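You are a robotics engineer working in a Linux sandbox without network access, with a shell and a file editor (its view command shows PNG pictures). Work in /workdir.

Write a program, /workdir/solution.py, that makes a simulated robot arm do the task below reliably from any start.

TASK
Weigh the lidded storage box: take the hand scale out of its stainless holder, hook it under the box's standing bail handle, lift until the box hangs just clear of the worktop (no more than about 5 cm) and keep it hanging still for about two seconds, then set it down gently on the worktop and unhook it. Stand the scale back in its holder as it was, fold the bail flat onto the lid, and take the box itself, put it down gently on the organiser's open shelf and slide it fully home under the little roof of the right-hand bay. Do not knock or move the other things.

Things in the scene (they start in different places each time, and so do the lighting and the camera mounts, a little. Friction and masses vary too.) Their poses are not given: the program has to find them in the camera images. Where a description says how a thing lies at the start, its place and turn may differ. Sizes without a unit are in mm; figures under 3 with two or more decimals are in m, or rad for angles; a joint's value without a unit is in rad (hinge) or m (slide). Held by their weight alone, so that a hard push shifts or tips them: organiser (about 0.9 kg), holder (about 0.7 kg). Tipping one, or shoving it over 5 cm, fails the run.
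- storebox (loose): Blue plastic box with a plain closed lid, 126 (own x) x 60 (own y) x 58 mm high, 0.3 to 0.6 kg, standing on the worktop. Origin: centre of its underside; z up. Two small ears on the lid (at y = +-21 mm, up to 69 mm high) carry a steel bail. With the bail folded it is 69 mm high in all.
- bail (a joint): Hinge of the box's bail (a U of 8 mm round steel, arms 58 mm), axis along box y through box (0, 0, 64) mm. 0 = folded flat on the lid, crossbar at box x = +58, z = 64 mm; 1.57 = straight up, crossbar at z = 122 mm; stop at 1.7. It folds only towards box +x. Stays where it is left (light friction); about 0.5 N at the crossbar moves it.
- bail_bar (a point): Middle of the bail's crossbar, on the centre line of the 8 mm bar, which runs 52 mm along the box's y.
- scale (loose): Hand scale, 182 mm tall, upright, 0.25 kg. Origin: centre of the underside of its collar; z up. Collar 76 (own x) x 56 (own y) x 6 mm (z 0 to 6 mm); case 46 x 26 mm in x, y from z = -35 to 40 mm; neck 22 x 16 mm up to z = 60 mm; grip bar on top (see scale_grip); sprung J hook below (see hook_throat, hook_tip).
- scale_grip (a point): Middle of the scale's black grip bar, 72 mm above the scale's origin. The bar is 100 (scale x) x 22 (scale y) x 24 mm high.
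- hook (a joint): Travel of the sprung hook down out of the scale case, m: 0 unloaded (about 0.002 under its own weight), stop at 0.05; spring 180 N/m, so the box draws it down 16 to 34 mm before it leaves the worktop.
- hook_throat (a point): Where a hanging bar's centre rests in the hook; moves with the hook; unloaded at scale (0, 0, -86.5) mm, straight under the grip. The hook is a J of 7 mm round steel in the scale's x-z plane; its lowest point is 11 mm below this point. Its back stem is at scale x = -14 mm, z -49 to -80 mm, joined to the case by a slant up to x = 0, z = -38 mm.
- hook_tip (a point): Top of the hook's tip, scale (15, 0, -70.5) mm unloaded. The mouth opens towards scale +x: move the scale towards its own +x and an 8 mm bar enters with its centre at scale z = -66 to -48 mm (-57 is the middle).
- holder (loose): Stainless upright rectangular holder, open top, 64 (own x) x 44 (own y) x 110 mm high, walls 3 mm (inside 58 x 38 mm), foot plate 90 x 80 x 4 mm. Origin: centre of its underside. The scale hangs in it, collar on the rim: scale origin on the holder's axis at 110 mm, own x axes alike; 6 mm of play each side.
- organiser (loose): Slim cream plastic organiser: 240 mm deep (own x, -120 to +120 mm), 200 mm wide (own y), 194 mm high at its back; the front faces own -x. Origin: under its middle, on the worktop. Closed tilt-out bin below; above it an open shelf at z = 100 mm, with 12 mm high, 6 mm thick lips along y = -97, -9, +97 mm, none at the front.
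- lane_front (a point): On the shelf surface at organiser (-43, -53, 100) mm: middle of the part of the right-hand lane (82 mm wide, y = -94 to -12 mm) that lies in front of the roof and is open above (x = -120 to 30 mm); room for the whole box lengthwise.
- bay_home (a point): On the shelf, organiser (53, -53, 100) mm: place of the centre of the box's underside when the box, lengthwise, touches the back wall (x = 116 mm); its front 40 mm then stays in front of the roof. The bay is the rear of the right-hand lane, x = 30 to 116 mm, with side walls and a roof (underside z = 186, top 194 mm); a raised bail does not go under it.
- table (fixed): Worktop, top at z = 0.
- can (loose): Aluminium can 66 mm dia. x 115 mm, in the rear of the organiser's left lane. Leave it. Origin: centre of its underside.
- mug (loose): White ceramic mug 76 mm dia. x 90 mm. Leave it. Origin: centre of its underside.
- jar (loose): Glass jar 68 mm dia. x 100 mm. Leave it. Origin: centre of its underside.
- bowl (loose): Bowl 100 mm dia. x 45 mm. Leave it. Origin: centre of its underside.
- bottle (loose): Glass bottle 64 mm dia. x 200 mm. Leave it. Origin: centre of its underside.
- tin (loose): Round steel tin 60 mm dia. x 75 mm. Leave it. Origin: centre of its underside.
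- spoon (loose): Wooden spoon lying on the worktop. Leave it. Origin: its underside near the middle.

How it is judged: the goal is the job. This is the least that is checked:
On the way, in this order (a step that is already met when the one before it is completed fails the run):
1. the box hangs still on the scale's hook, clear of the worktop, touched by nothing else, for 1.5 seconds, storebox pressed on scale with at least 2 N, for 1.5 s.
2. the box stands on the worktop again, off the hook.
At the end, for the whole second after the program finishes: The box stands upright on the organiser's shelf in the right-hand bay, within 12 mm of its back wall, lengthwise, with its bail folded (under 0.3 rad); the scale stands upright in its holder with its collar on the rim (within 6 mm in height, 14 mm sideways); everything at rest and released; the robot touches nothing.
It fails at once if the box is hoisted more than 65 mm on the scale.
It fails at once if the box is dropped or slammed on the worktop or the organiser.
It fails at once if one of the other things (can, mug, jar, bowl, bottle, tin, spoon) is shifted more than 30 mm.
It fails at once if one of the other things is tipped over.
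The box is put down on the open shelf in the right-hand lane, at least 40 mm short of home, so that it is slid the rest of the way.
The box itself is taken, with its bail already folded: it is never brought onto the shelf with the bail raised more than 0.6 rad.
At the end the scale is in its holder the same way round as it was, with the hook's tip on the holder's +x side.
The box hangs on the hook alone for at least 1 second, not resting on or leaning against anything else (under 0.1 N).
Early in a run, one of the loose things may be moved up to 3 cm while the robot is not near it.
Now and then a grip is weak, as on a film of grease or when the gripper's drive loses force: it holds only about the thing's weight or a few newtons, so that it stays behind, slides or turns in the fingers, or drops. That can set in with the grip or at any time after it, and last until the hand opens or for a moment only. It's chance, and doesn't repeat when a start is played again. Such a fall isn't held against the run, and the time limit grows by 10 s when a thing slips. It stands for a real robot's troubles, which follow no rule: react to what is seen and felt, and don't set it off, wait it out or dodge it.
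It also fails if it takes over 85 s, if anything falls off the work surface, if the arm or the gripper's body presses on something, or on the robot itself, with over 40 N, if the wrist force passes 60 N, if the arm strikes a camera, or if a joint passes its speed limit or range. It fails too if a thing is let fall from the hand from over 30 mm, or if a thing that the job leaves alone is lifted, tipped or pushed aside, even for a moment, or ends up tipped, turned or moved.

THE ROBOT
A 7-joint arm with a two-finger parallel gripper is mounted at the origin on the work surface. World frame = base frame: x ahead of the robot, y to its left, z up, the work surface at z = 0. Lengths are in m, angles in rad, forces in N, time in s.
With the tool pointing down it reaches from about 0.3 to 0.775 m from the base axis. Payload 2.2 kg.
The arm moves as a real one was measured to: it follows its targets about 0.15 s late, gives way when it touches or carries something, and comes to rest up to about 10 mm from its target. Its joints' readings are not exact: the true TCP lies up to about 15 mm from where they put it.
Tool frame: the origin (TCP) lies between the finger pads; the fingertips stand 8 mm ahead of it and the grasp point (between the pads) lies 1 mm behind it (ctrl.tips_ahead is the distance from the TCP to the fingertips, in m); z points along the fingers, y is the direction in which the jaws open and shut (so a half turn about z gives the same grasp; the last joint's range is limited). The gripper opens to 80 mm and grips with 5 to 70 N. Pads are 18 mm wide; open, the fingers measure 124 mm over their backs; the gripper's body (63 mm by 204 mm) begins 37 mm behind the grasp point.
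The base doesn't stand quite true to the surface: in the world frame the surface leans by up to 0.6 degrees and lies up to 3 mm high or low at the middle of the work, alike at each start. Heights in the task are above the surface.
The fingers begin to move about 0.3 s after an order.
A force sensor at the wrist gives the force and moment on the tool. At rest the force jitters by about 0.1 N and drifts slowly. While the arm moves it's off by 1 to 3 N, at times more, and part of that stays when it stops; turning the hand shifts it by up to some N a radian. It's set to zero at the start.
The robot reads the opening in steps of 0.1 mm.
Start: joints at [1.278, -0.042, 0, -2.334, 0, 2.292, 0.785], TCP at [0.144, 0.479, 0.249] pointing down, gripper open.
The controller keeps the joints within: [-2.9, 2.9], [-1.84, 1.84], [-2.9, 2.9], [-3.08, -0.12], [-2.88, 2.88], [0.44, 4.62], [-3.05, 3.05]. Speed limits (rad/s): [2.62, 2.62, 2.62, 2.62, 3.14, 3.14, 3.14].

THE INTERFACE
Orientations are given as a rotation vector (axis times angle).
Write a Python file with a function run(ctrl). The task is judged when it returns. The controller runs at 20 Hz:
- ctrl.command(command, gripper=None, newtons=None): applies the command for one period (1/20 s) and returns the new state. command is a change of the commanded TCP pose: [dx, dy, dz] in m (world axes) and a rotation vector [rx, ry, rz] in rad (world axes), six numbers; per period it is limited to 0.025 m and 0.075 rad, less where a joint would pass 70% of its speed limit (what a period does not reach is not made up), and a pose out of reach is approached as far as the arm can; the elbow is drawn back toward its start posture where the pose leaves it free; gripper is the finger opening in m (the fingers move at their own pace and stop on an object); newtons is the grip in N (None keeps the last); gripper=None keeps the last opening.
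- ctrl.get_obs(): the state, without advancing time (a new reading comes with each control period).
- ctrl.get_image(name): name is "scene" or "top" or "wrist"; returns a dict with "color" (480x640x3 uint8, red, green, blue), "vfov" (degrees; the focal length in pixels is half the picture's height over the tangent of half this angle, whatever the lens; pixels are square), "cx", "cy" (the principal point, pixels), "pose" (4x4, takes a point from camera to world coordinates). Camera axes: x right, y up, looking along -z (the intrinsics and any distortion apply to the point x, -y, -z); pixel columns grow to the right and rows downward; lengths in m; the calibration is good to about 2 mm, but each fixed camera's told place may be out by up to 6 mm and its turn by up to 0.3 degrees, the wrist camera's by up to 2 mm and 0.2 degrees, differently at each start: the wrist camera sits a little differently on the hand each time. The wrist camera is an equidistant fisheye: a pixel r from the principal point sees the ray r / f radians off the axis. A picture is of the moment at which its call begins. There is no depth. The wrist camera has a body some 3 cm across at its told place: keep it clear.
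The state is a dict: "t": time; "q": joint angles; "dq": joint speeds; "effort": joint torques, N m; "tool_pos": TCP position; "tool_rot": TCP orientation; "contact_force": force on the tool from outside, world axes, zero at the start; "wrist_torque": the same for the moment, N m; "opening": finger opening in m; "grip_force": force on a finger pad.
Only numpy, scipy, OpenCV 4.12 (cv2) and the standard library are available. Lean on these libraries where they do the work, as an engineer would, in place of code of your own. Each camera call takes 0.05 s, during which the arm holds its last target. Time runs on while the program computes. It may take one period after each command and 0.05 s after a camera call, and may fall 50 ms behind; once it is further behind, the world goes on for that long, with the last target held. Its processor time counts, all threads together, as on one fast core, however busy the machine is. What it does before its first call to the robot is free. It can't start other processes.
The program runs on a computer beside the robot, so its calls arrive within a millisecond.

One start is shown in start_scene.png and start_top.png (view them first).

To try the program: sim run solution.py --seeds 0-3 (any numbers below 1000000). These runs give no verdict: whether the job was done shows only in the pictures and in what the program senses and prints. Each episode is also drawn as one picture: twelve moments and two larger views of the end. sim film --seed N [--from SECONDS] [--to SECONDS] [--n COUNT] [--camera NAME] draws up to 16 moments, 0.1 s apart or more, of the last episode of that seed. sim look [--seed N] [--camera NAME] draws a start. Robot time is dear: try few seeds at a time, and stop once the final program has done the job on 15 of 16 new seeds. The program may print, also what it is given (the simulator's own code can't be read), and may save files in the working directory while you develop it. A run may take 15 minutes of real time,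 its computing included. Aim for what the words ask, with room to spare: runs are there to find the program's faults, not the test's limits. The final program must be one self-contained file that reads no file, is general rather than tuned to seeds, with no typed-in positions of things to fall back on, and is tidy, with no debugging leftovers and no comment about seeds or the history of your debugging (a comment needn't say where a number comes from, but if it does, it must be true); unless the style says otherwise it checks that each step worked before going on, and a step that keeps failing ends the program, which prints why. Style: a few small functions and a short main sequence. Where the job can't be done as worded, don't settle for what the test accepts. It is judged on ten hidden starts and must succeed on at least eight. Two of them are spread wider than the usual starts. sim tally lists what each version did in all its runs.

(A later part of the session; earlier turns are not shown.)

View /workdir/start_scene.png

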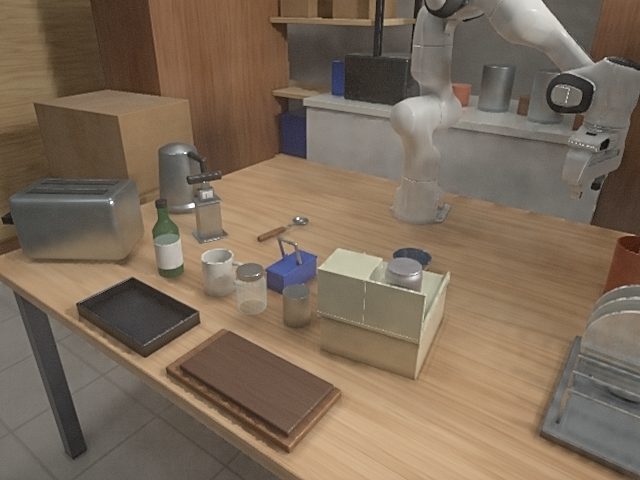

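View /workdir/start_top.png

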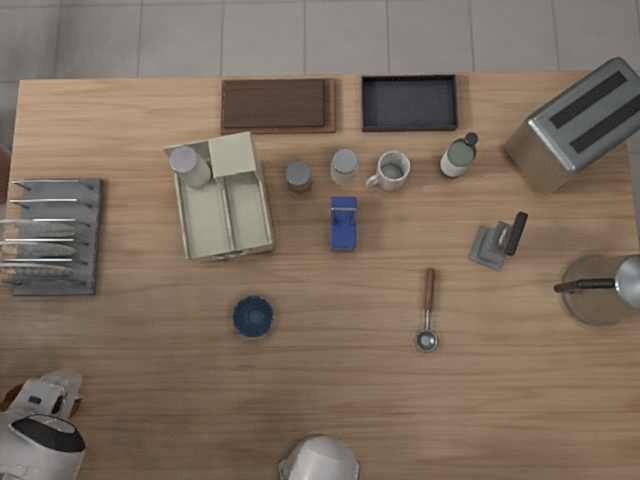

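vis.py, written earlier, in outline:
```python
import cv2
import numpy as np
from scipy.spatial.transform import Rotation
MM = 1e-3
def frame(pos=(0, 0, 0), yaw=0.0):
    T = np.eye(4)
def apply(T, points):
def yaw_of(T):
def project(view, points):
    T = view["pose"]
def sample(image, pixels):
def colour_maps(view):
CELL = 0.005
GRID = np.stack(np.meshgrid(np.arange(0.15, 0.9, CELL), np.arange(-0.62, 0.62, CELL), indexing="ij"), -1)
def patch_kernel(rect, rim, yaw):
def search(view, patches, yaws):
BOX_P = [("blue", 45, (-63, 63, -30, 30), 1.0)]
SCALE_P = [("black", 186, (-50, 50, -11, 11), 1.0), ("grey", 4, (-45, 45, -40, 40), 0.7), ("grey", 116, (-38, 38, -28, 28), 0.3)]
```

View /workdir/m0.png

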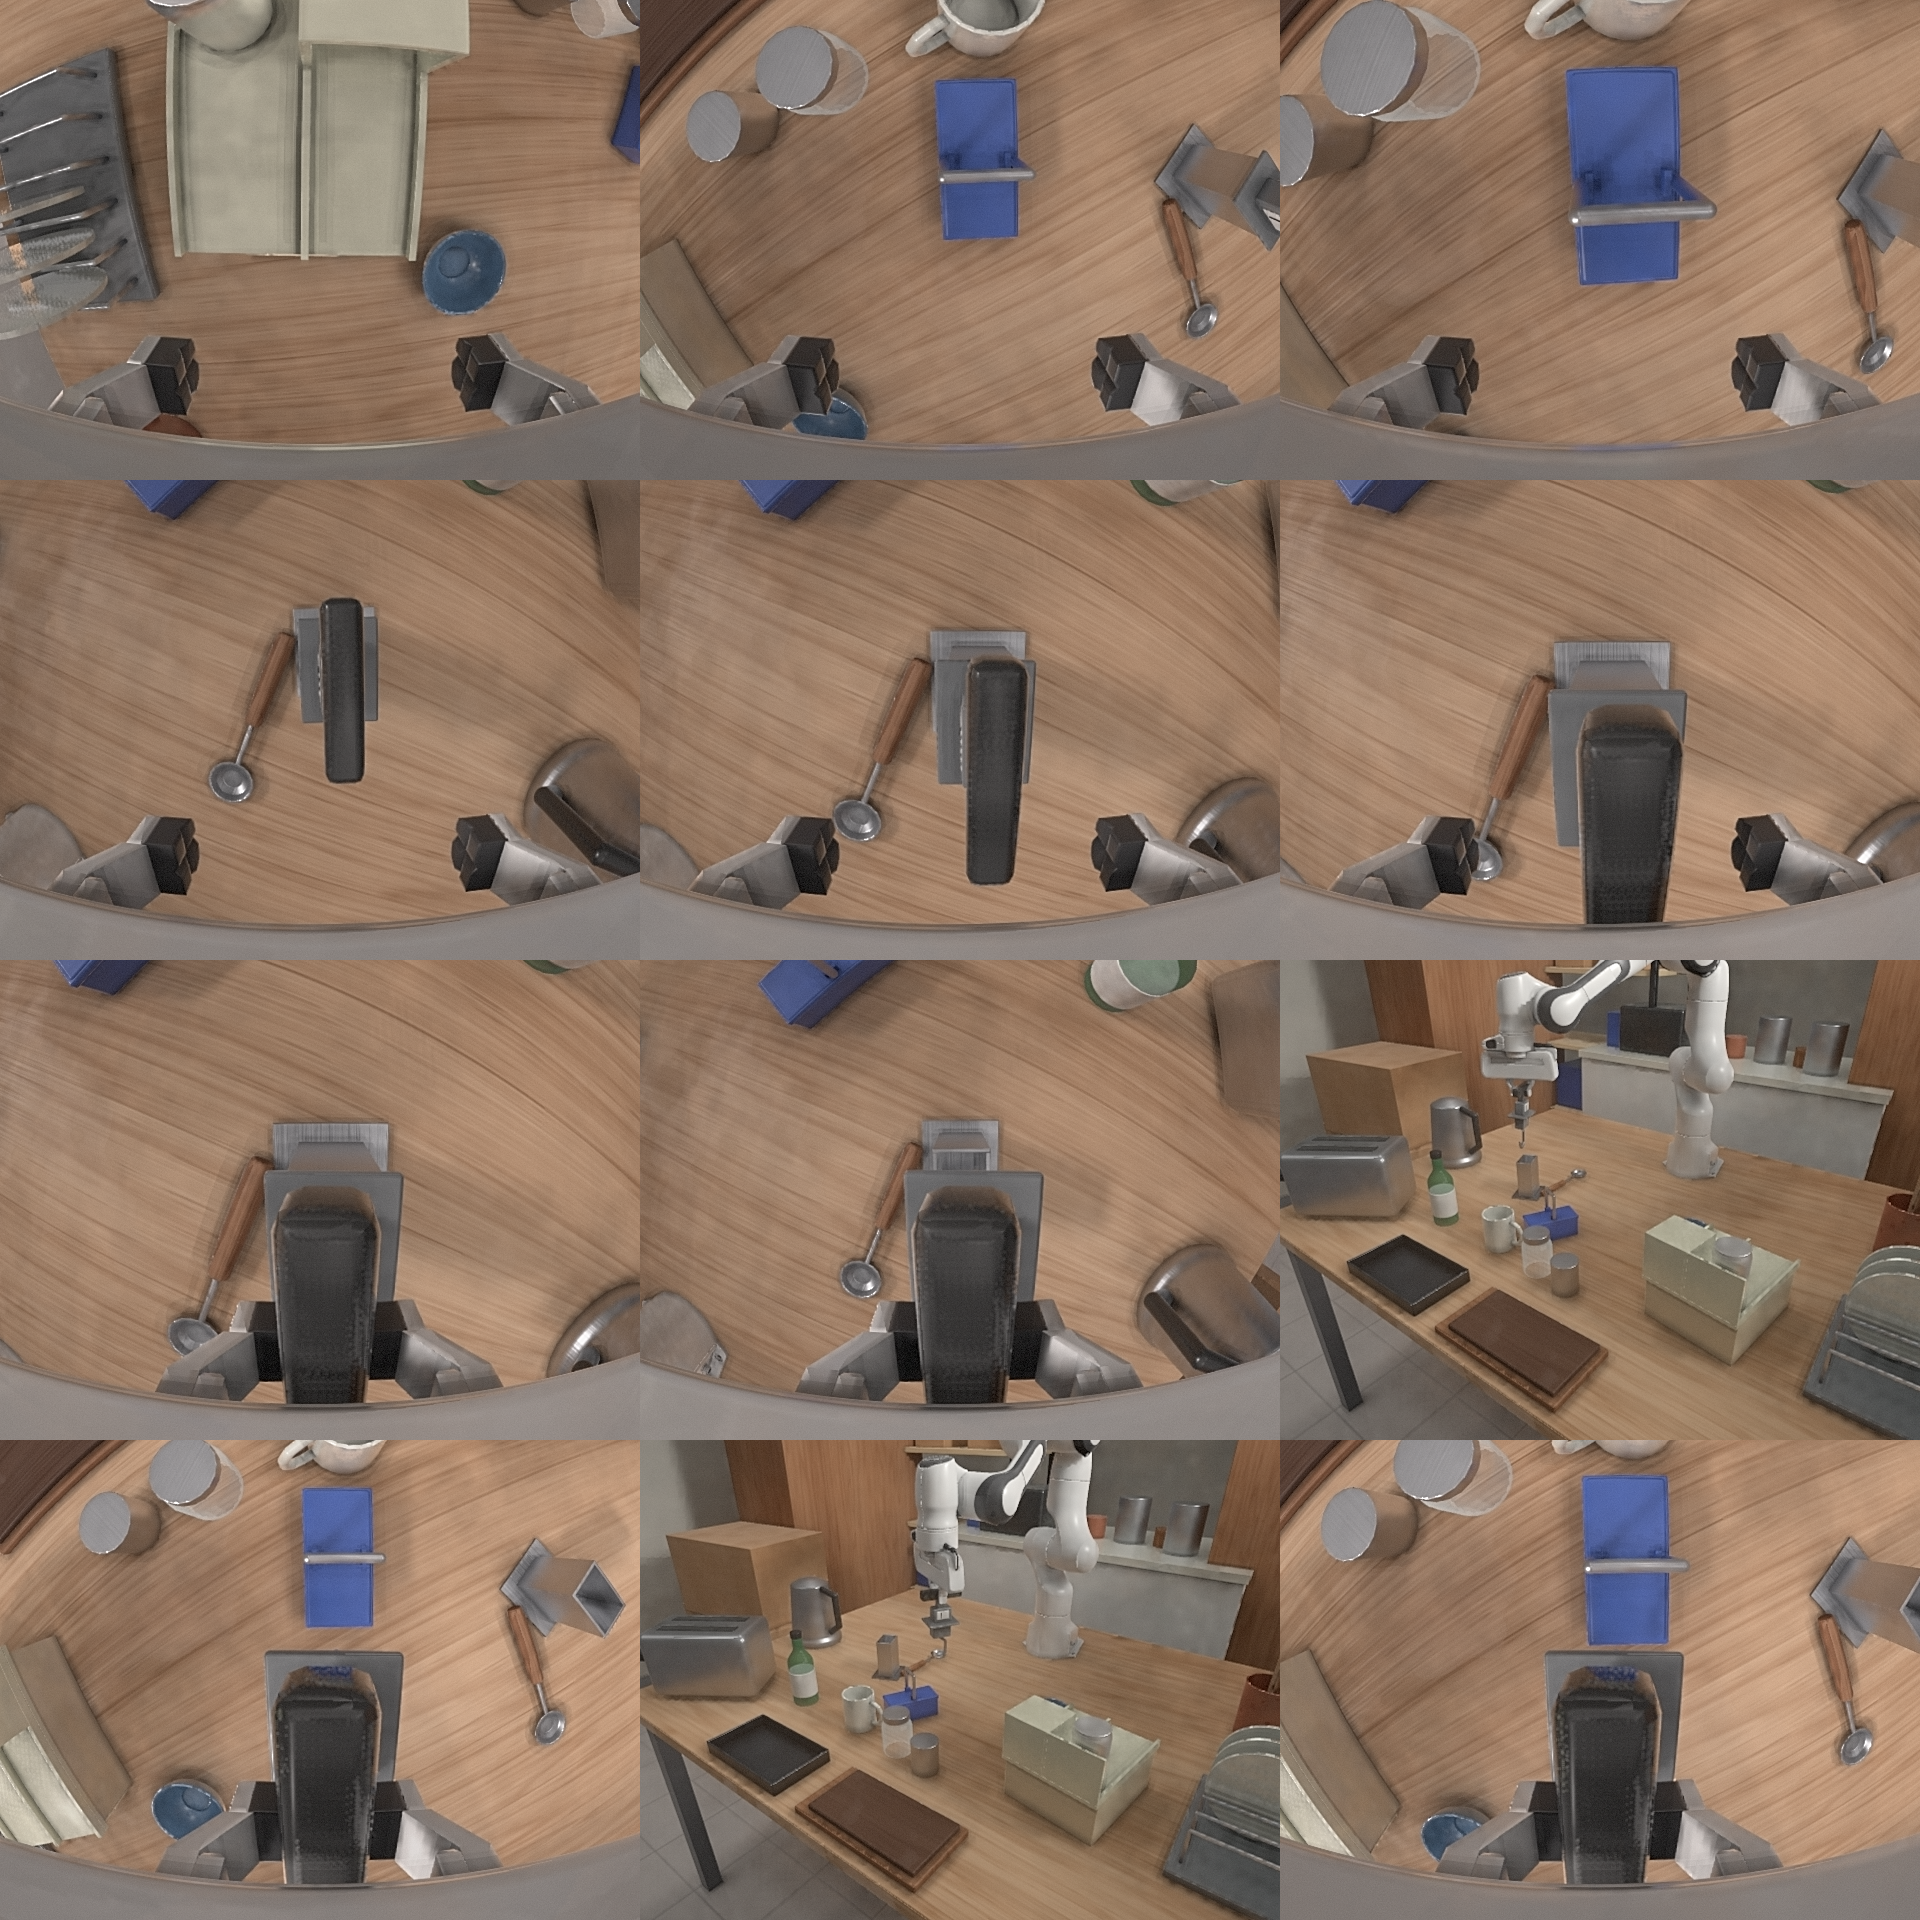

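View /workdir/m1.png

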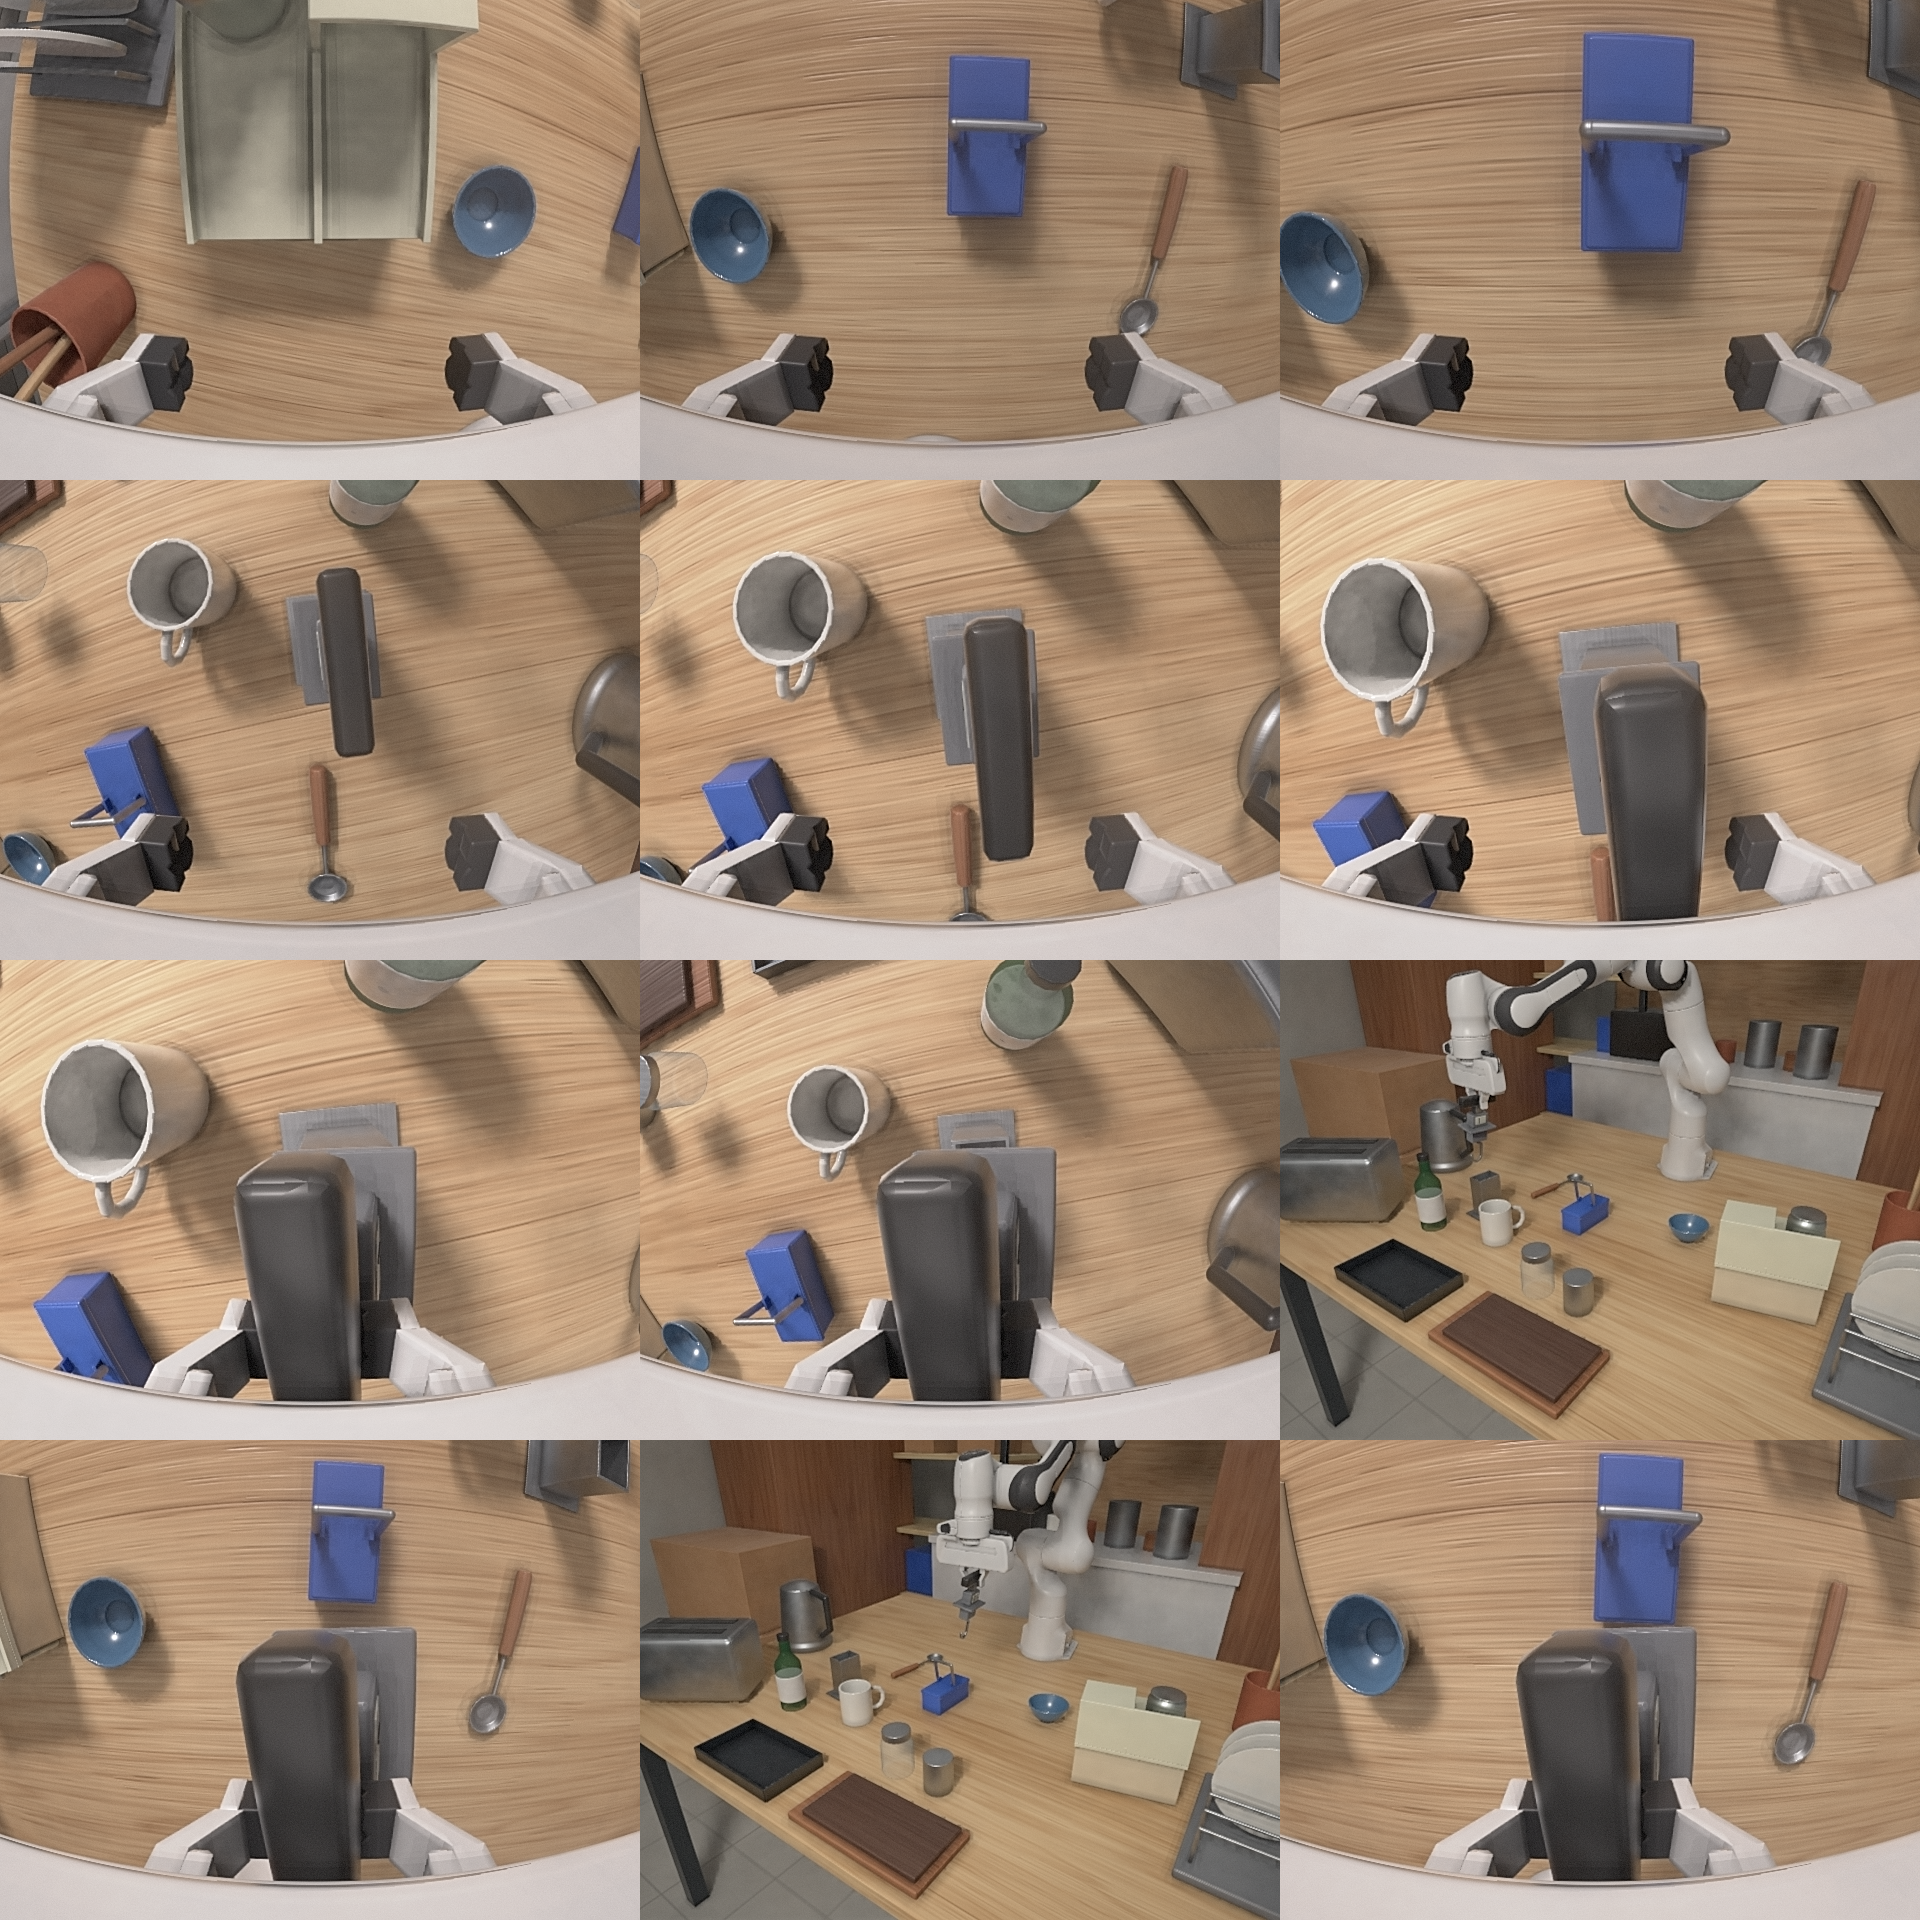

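```bash
cd /workdir; python3 - <<'E'
import pickle,cv2,numpy as np
A=pickle.load(open('d/p0.575.pkl','rb'))['im'];B=pickle.load(open('d/p0.430.pkl','rb'))['im']
g=lambda D,t,n='wrist':[v for v in D if v['tag']==t and v['name']==n][0]['color'][:,:,::-1]
z=lambda im,x,y,w,h:cv2.resize(im[y:y+h,x:x+w],(600,800),interpolation=cv2.INTER_CUBIC)
cv2.imwrite('m.png',np.vstack([np.hstack([z(g(A,'box2'),260,50,186,248),z(g(B,'box2'),270,15,186,248),z(g(A,'org'),240,0,225,300)]),
np.hstack([z(g(A,'overbox','scene'),240,100,135,180),z(g(A,'overbox2','scene'),240,120,135,180),z(g(B,'overbox','scene'),260,80,150,200)])]))
E
```

View /workdir/m.png

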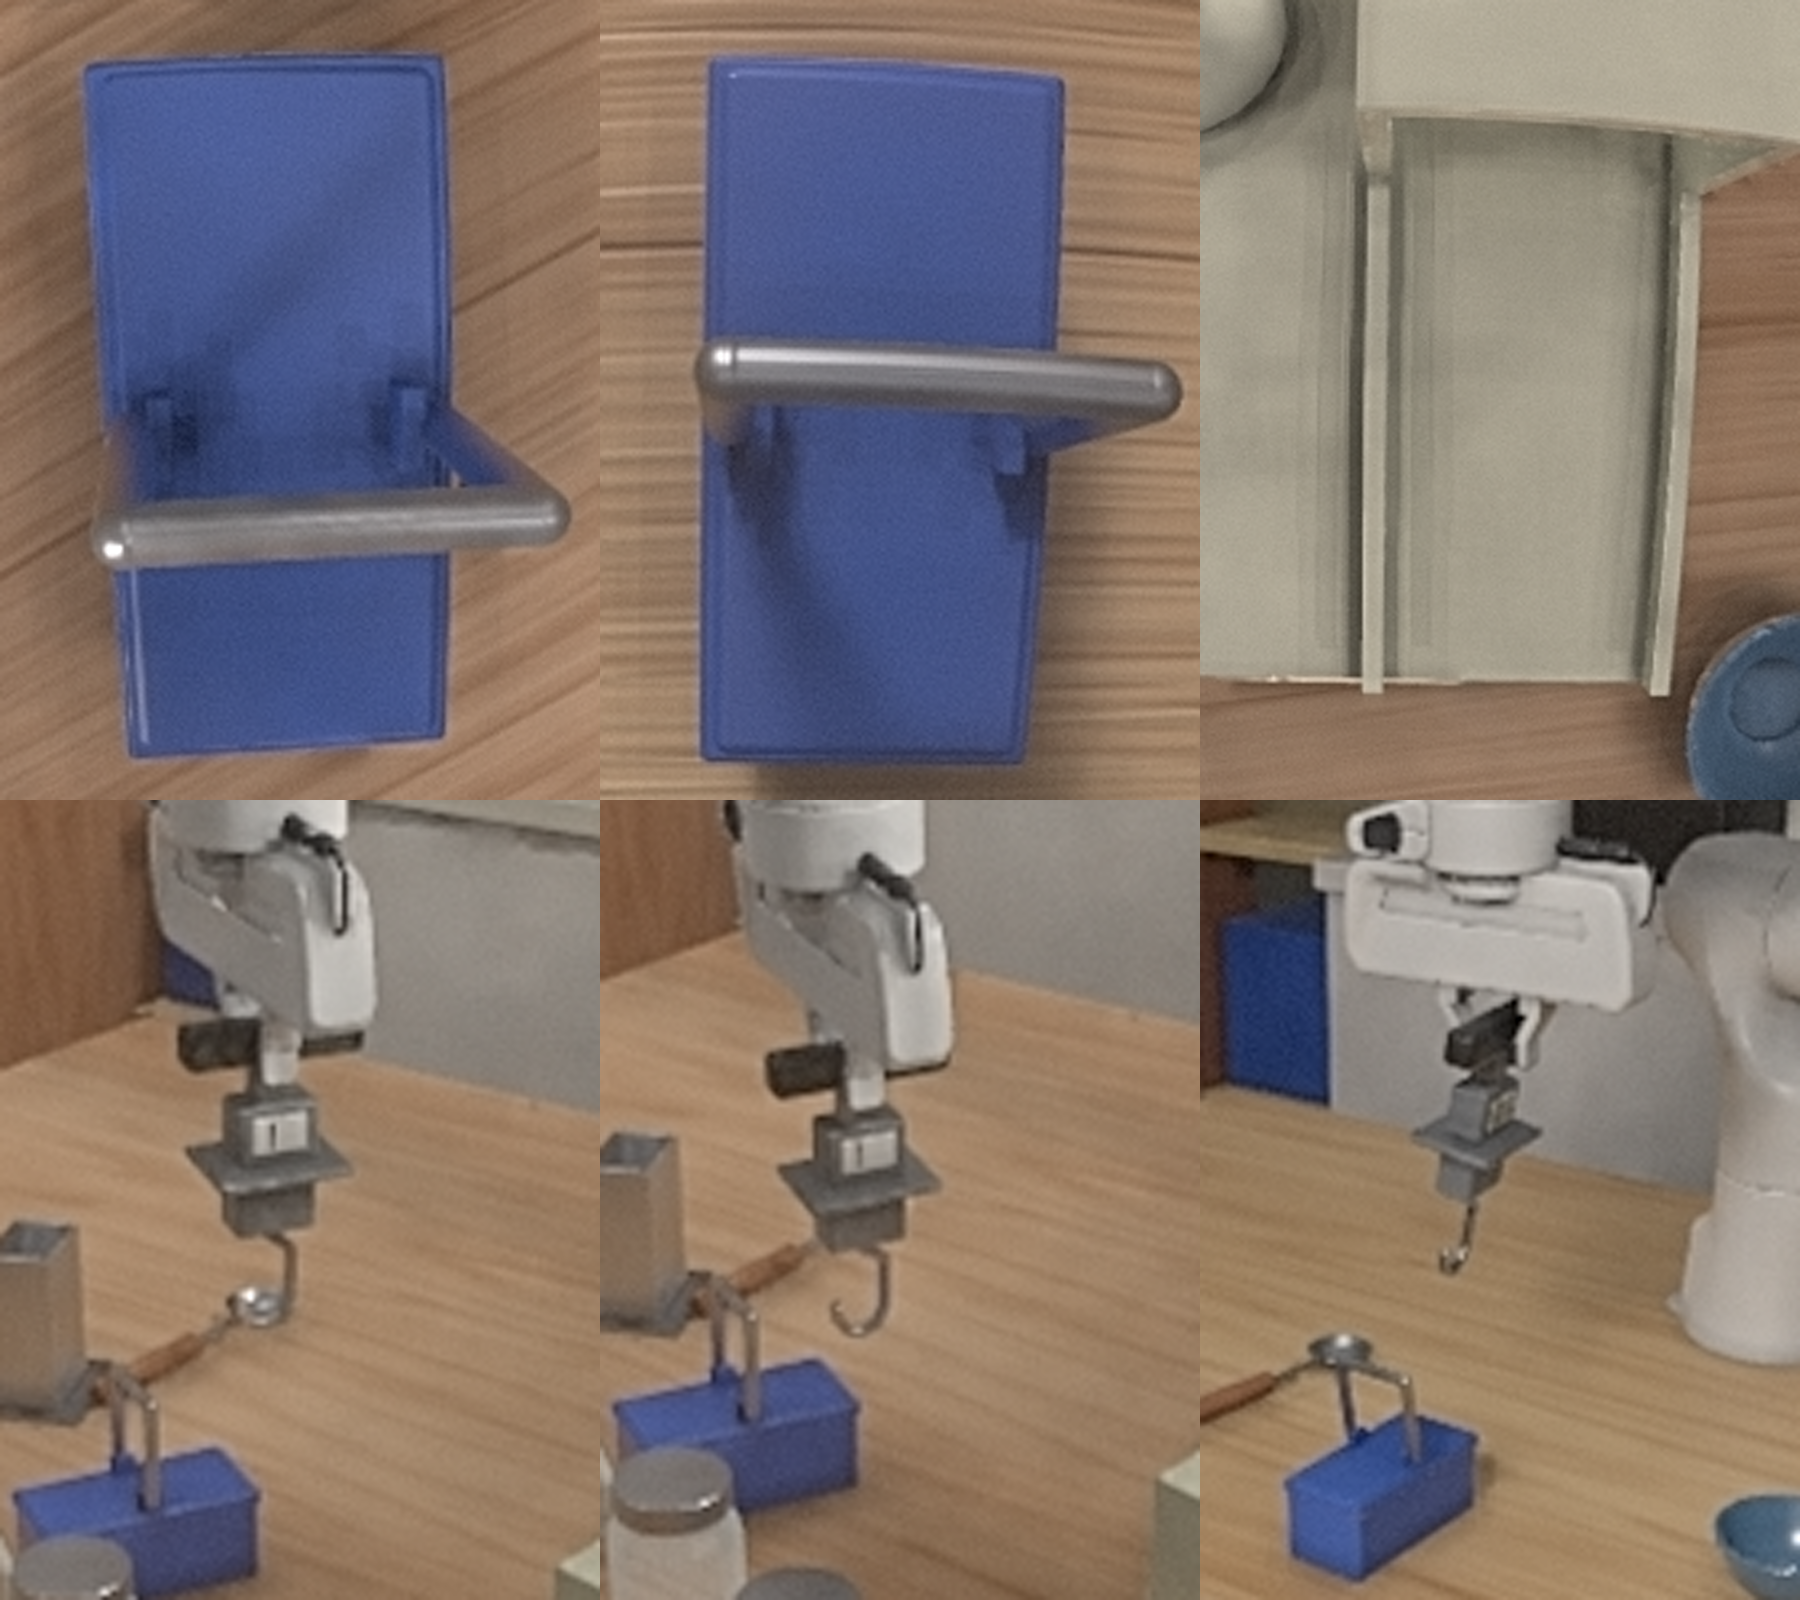

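```bash
cd /workdir; cat >> vis.py <<'E'

def shifted(T, delta):
    D = np.eye(4)
    D[:3, :3] = Rotation.from_rotvec(delta[3:]).as_matrix()
    D[:3, 3] = delta[:3]
    return T @ D

def make_model(blocks, spacing):
    """Points along the creases of a union of blocks (x0, x1, y0, y1, z0, z1 in mm), with their directions."""
    blocks = np.array(blocks, float).reshape(-1, 3, 2)
    points, tangents = [], []
    for block in blocks:
        for a in range(3):
            b, c = (a + 1) % 3, (a + 2) % 3
            n = int((block[a, 1] - block[a, 0]) / spacing)
            for u in block[b]:
                for v in block[c]:
                    p = np.empty((n, 3))
                    p[:, a], p[:, b], p[:, c] = np.linspace(*block[a], n + 2)[1:-1], u, v
                    near = p[:, None, None] + 0.1 * np.array([i * np.eye(3)[b] + j * np.eye(3)[c] for i in (-1, 1) for j in (-1, 1)])[:, None]
                    filled = ((near > blocks[..., 0]) & (near < blocks[..., 1])).all(-1).any(-1).sum(-1)
                    points.append(p[filled % 2 == 1])
                    tangents.append(np.tile(np.eye(3)[a], (len(points[-1]), 1)))
    return np.vstack(points) * MM, np.vstack(tangents), blocks * MM

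def visible(view, T, model):
    points, tangents, blocks = model
    ray = (apply(np.linalg.inv(T), view["pose"][:3, 3]) - points)[:, None, :, None] + 1e-9
    t = (blocks + [1e-4, -1e-4] - points[:, None, :, None]) / ray
    enter, leave = t.min(-1).max(-1), t.max(-1).min(-1)
    hidden = ((enter < leave) & (leave > 0)).any(-1)
    u, v = project(view, apply(T, points)).T
    keep = ~hidden & (u > 5) & (u < 635) & (v > 5) & (v < (400 if view["fisheye"] else 475))
    return points[keep], tangents[keep]

def edge_profiles(view, T, points, tangents, reach):
    """Edge strength along the picture's normal at each model point, and how the pose moves the point along it."""
    uv = project(view, apply(T, points))
    along = project(view, apply(T, points + MM * tangents)) - uv
    along /= np.linalg.norm(along, axis=1, keepdims=True) + 1e-9
    normal = along[:, ::-1] * [1, -1]
    line = uv[:, None] + np.arange(-reach - 1, reach + 2)[:, None] * normal[:, None]
    colours = sum(sample(view["lab"], line + k * along[:, None]) for k in (-2, 0, 2)) / 3
    strength = np.linalg.norm(colours[:, 2:] - colours[:, :-2], axis=2)
    J = np.stack([((project(view, apply(shifted(T, d), points)) - uv) * normal).sum(1) for d in np.eye(6) * 1e-4], 1) / 1e-4
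    return strength, J, uv, normal

def prepare(view):
    lab = cv2.cvtColor(view["color"], cv2.COLOR_RGB2LAB).astype(np.float32)
    view["lab"] = cv2.GaussianBlur(lab, (0, 0), 0.8) * np.float32([0.5, 1, 1])
    return view

def fit(view, T, model, spread, slack=0.015, dbg=None):
    """Refine the pose T of a model on the picture's edges; spread is the prior deviation of the six pose parameters."""
    spread = np.array(spread, float)
    if slack:
        for scale in (1, 0.4):
            strength, J, _, _ = edge_profiles(view, T, *visible(view, T, model), 60)
            strength = cv2.blur(cv2.dilate(strength / (strength + 8), np.ones((1, 3 if scale < 1 else 5))), (3, 1))
            s = np.linspace(-1, 1, 11) * slack * scale
            grid = np.stack(np.meshgrid(s, s, s[::5] * 0.5, 0, 0, np.linspace(-1, 1, 7) * 5 * slack * scale), -1).reshape(-1, 6)
            index = np.clip(np.rint(grid @ J.T).astype(int) + 60, 0, 120)
            T = shifted(T, grid[strength[np.arange(len(J)), index].sum(1).argmax()])
    total = np.zeros(6)
    for reach in (6, 4, 3, 3, 2):
        strength, J, uv, normal = edge_profiles(view, T, *visible(view, T, model), reach + 1)
        offsets = np.arange(-reach, reach + 1)
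        mid = strength[:, 1:-1]
        peaks = (mid >= strength[:, :-2]) & (mid > strength[:, 2:])
        k = (peaks * mid * np.exp(-0.5 * (offsets / reach) ** 2)).argmax(1)
        lo, top, hi = (strength[np.arange(len(k)), k + i] for i in range(3))
        error = offsets[k] + np.clip(0.5 * (lo - hi) / (lo - 2 * top + hi - 1e-6), -0.5, 0.5)
        weight = peaks.any(1) * top ** 2 / (top ** 2 + 36)
        delta = np.zeros(6)
        for _ in range(4):
            w = 0.3 * weight / (1 + ((error - J @ delta) / (reach / 3)) ** 2)
            delta = np.linalg.solve(J.T * w @ J + np.diag(spread ** -2), J.T * w @ error - total / spread ** 2)
        T, total = shifted(T, delta), total + delta
    if dbg is not None: dbg.update(uv=uv, normal=normal, error=error - J @ delta, weight=weight)
    return T, np.mean(weight * (np.abs(error - J @ delta) < 1.5))

BOX = make_model([(-63, 63, -30, 30, 0, 58)], 4)
HOLD_B = [(-45, 45, -40, 40, 0, 4), (-32, 32, -22, 22, 4, 110)]
SC_B = [(-38, 38, -28, 28, 110, 116), (-23, 23, -13, 13, 116, 150), (-50, 50, -11, 11, 170, 191)]
STAND = make_model(HOLD_B + SC_B, 5)
ORG = make_model([(-120, 120, -100, 100, 0, 100), (-120, 120, -100, -94, 100, 112), (-120, 120, -12, -6, 100, 112), (-120, 120, 94, 100, 100, 112),
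   (30, 120, -100, -94, 112, 186), (30, 120, -12, -6, 112, 186), (30, 120, -100, -6, 186, 194), (116, 120, -100, 100, 100, 194)], 7)
E
cat > t2.py <<'E'
from vis import *
import pickle,time
np.set_printoptions(precision=1,suppress=True)
def show(v,d,crop=None):
    im=cv2.resize(v['color'][:,:,::-1],None,fx=2,fy=2,interpolation=cv2.INTER_CUBIC)
    for p,e,w in zip(d['uv'],d['error'],d['weight']):
        cv2.circle(im,tuple(((p*2+.5)*16).astype(int)),20,(0,255,0) if abs(e)<1.5 and w>.4 else (0,0,255),-1,cv2.LINE_AA,4)
    return im[:860,320:940]
def desc(T): return f"{T[:3,3]*1000} {np.degrees(Rotation.from_matrix(T[:3,:3]).as_euler('ZYX'))}"
if __name__=='__main__':
  out=[]
  for f in ('d/p0.575.pkl','d/p0.430.pkl'):
    D=pickle.load(open(f,'rb'))
    for v in D['im']:
        if v['name']!='wrist': continue
        m={'org':(ORG,'O'),'box':(BOX,'B'),'box2':(BOX,'B'),'overbox':(BOX,'B'),'overbox2':(BOX,'B'),'scale':(STAND,'S'),'scale2':(STAND,'S'),'scale3':(STAND,'S')}.get(v['tag'])
        if not m: continue
        t=time.process_time(); prepare(v); d={}
        T,q=fit(v,D[m[1]],m[0],[.02,.02,.02,.01,.01,.1],0.02,dbg=d)
        print(v['tag'],desc(T),round(q,2),round(time.process_time()-t,3), 'cam',apply(np.linalg.inv(T),v['pose'][:3,3])*1000)
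        if v['tag'] in('org','box2','scale','scale2'): out.append(show(v,d))
  cv2.imwrite('m.png',np.vstack([np.hstack(out[:4]),np.hstack(out[4:])]))
E
OPENBLAS_NUM_THREADS=1 python3 t2.py
```

View /workdir/m.png

```text
org [594.7 347.7  13.6] [-8.1 -0.6  0.3] 0.74 0.223 cam [-18.4 -15.7 390.5]
box [ 575.4 -109.6   11.9] [-27.8  -0.1  -0.1] 0.85 0.034 cam [ 29.6  20.2 341.4]
box2 [ 575.4 -108.1   10.2] [-27.5  -0.2  -0.1] 0.8 0.033 cam [ 34.2  19.3 262. ]
scale [ 433.2 -319.4    3.5] [25.2  0.2 -0.4] 0.64 0.053 cam [ 45.9   8.9 377.5]
scale2 [ 434.2 -318.9    4.4] [25.3  0.2 -0.4] 0.61 0.062 cam [ 71.2  13.2 318.3]
scale3 [ 434.6 -318.1    2.5] [25.2  0.4 -0.6] 0.55 0.048 cam [ 73.7   5.9 262. ]
overbox [ 575.2 -110.8   13.7] [-27.9   0.   -0.1] 0.89 0.03 cam [-10.   22.4 386.9]
overbox2 [ 575.4 -109.6   11.9] [-27.7  -0.   -0.1] 0.89 0.027 cam [  2.6  22.  327.5]
org [447.8 399.2  12.4] [13.3 -0.6  0.2] 0.68 0.081 cam [-27.7 -12.6 390.9]
box [411.  -67.5  12.2] [-1.5 -0.1 -0.1] 0.61 0.029 cam [ 62.4  26.8 341.7]
box2 [408.7 -65.4  11.6] [-1.2  0.4  0. ] 0.61 0.033 cam [ 64.   24.4 261.6]
scale [ 566.6 -325.4    2.8] [-5.9 -0.1 -0.7] 0.61 0.046 cam [ 25.8  14.9 380.8]
scale2 [ 563.6 -324.1    5.6] [-5.7 -0.8 -0.7] 0.63 0.056 cam [ 60.6  12.4 316.7]
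scale3 [ 581.  -322.6    3.1] [-5.2  0.3 -0.1] 0.5 0.056 cam [ 46.    7.9 261.5]
overbox [417.6 -70.   14.1] [-1.5 -0.  -0. ] 0.53 0.033 cam [ 19.9  26.8 383.4]
overbox2 [418.4 -68.   13.4] [-1.4 -0.  -0. ] 0.53 0.04 cam [ 25.3  26.  326.5]
```

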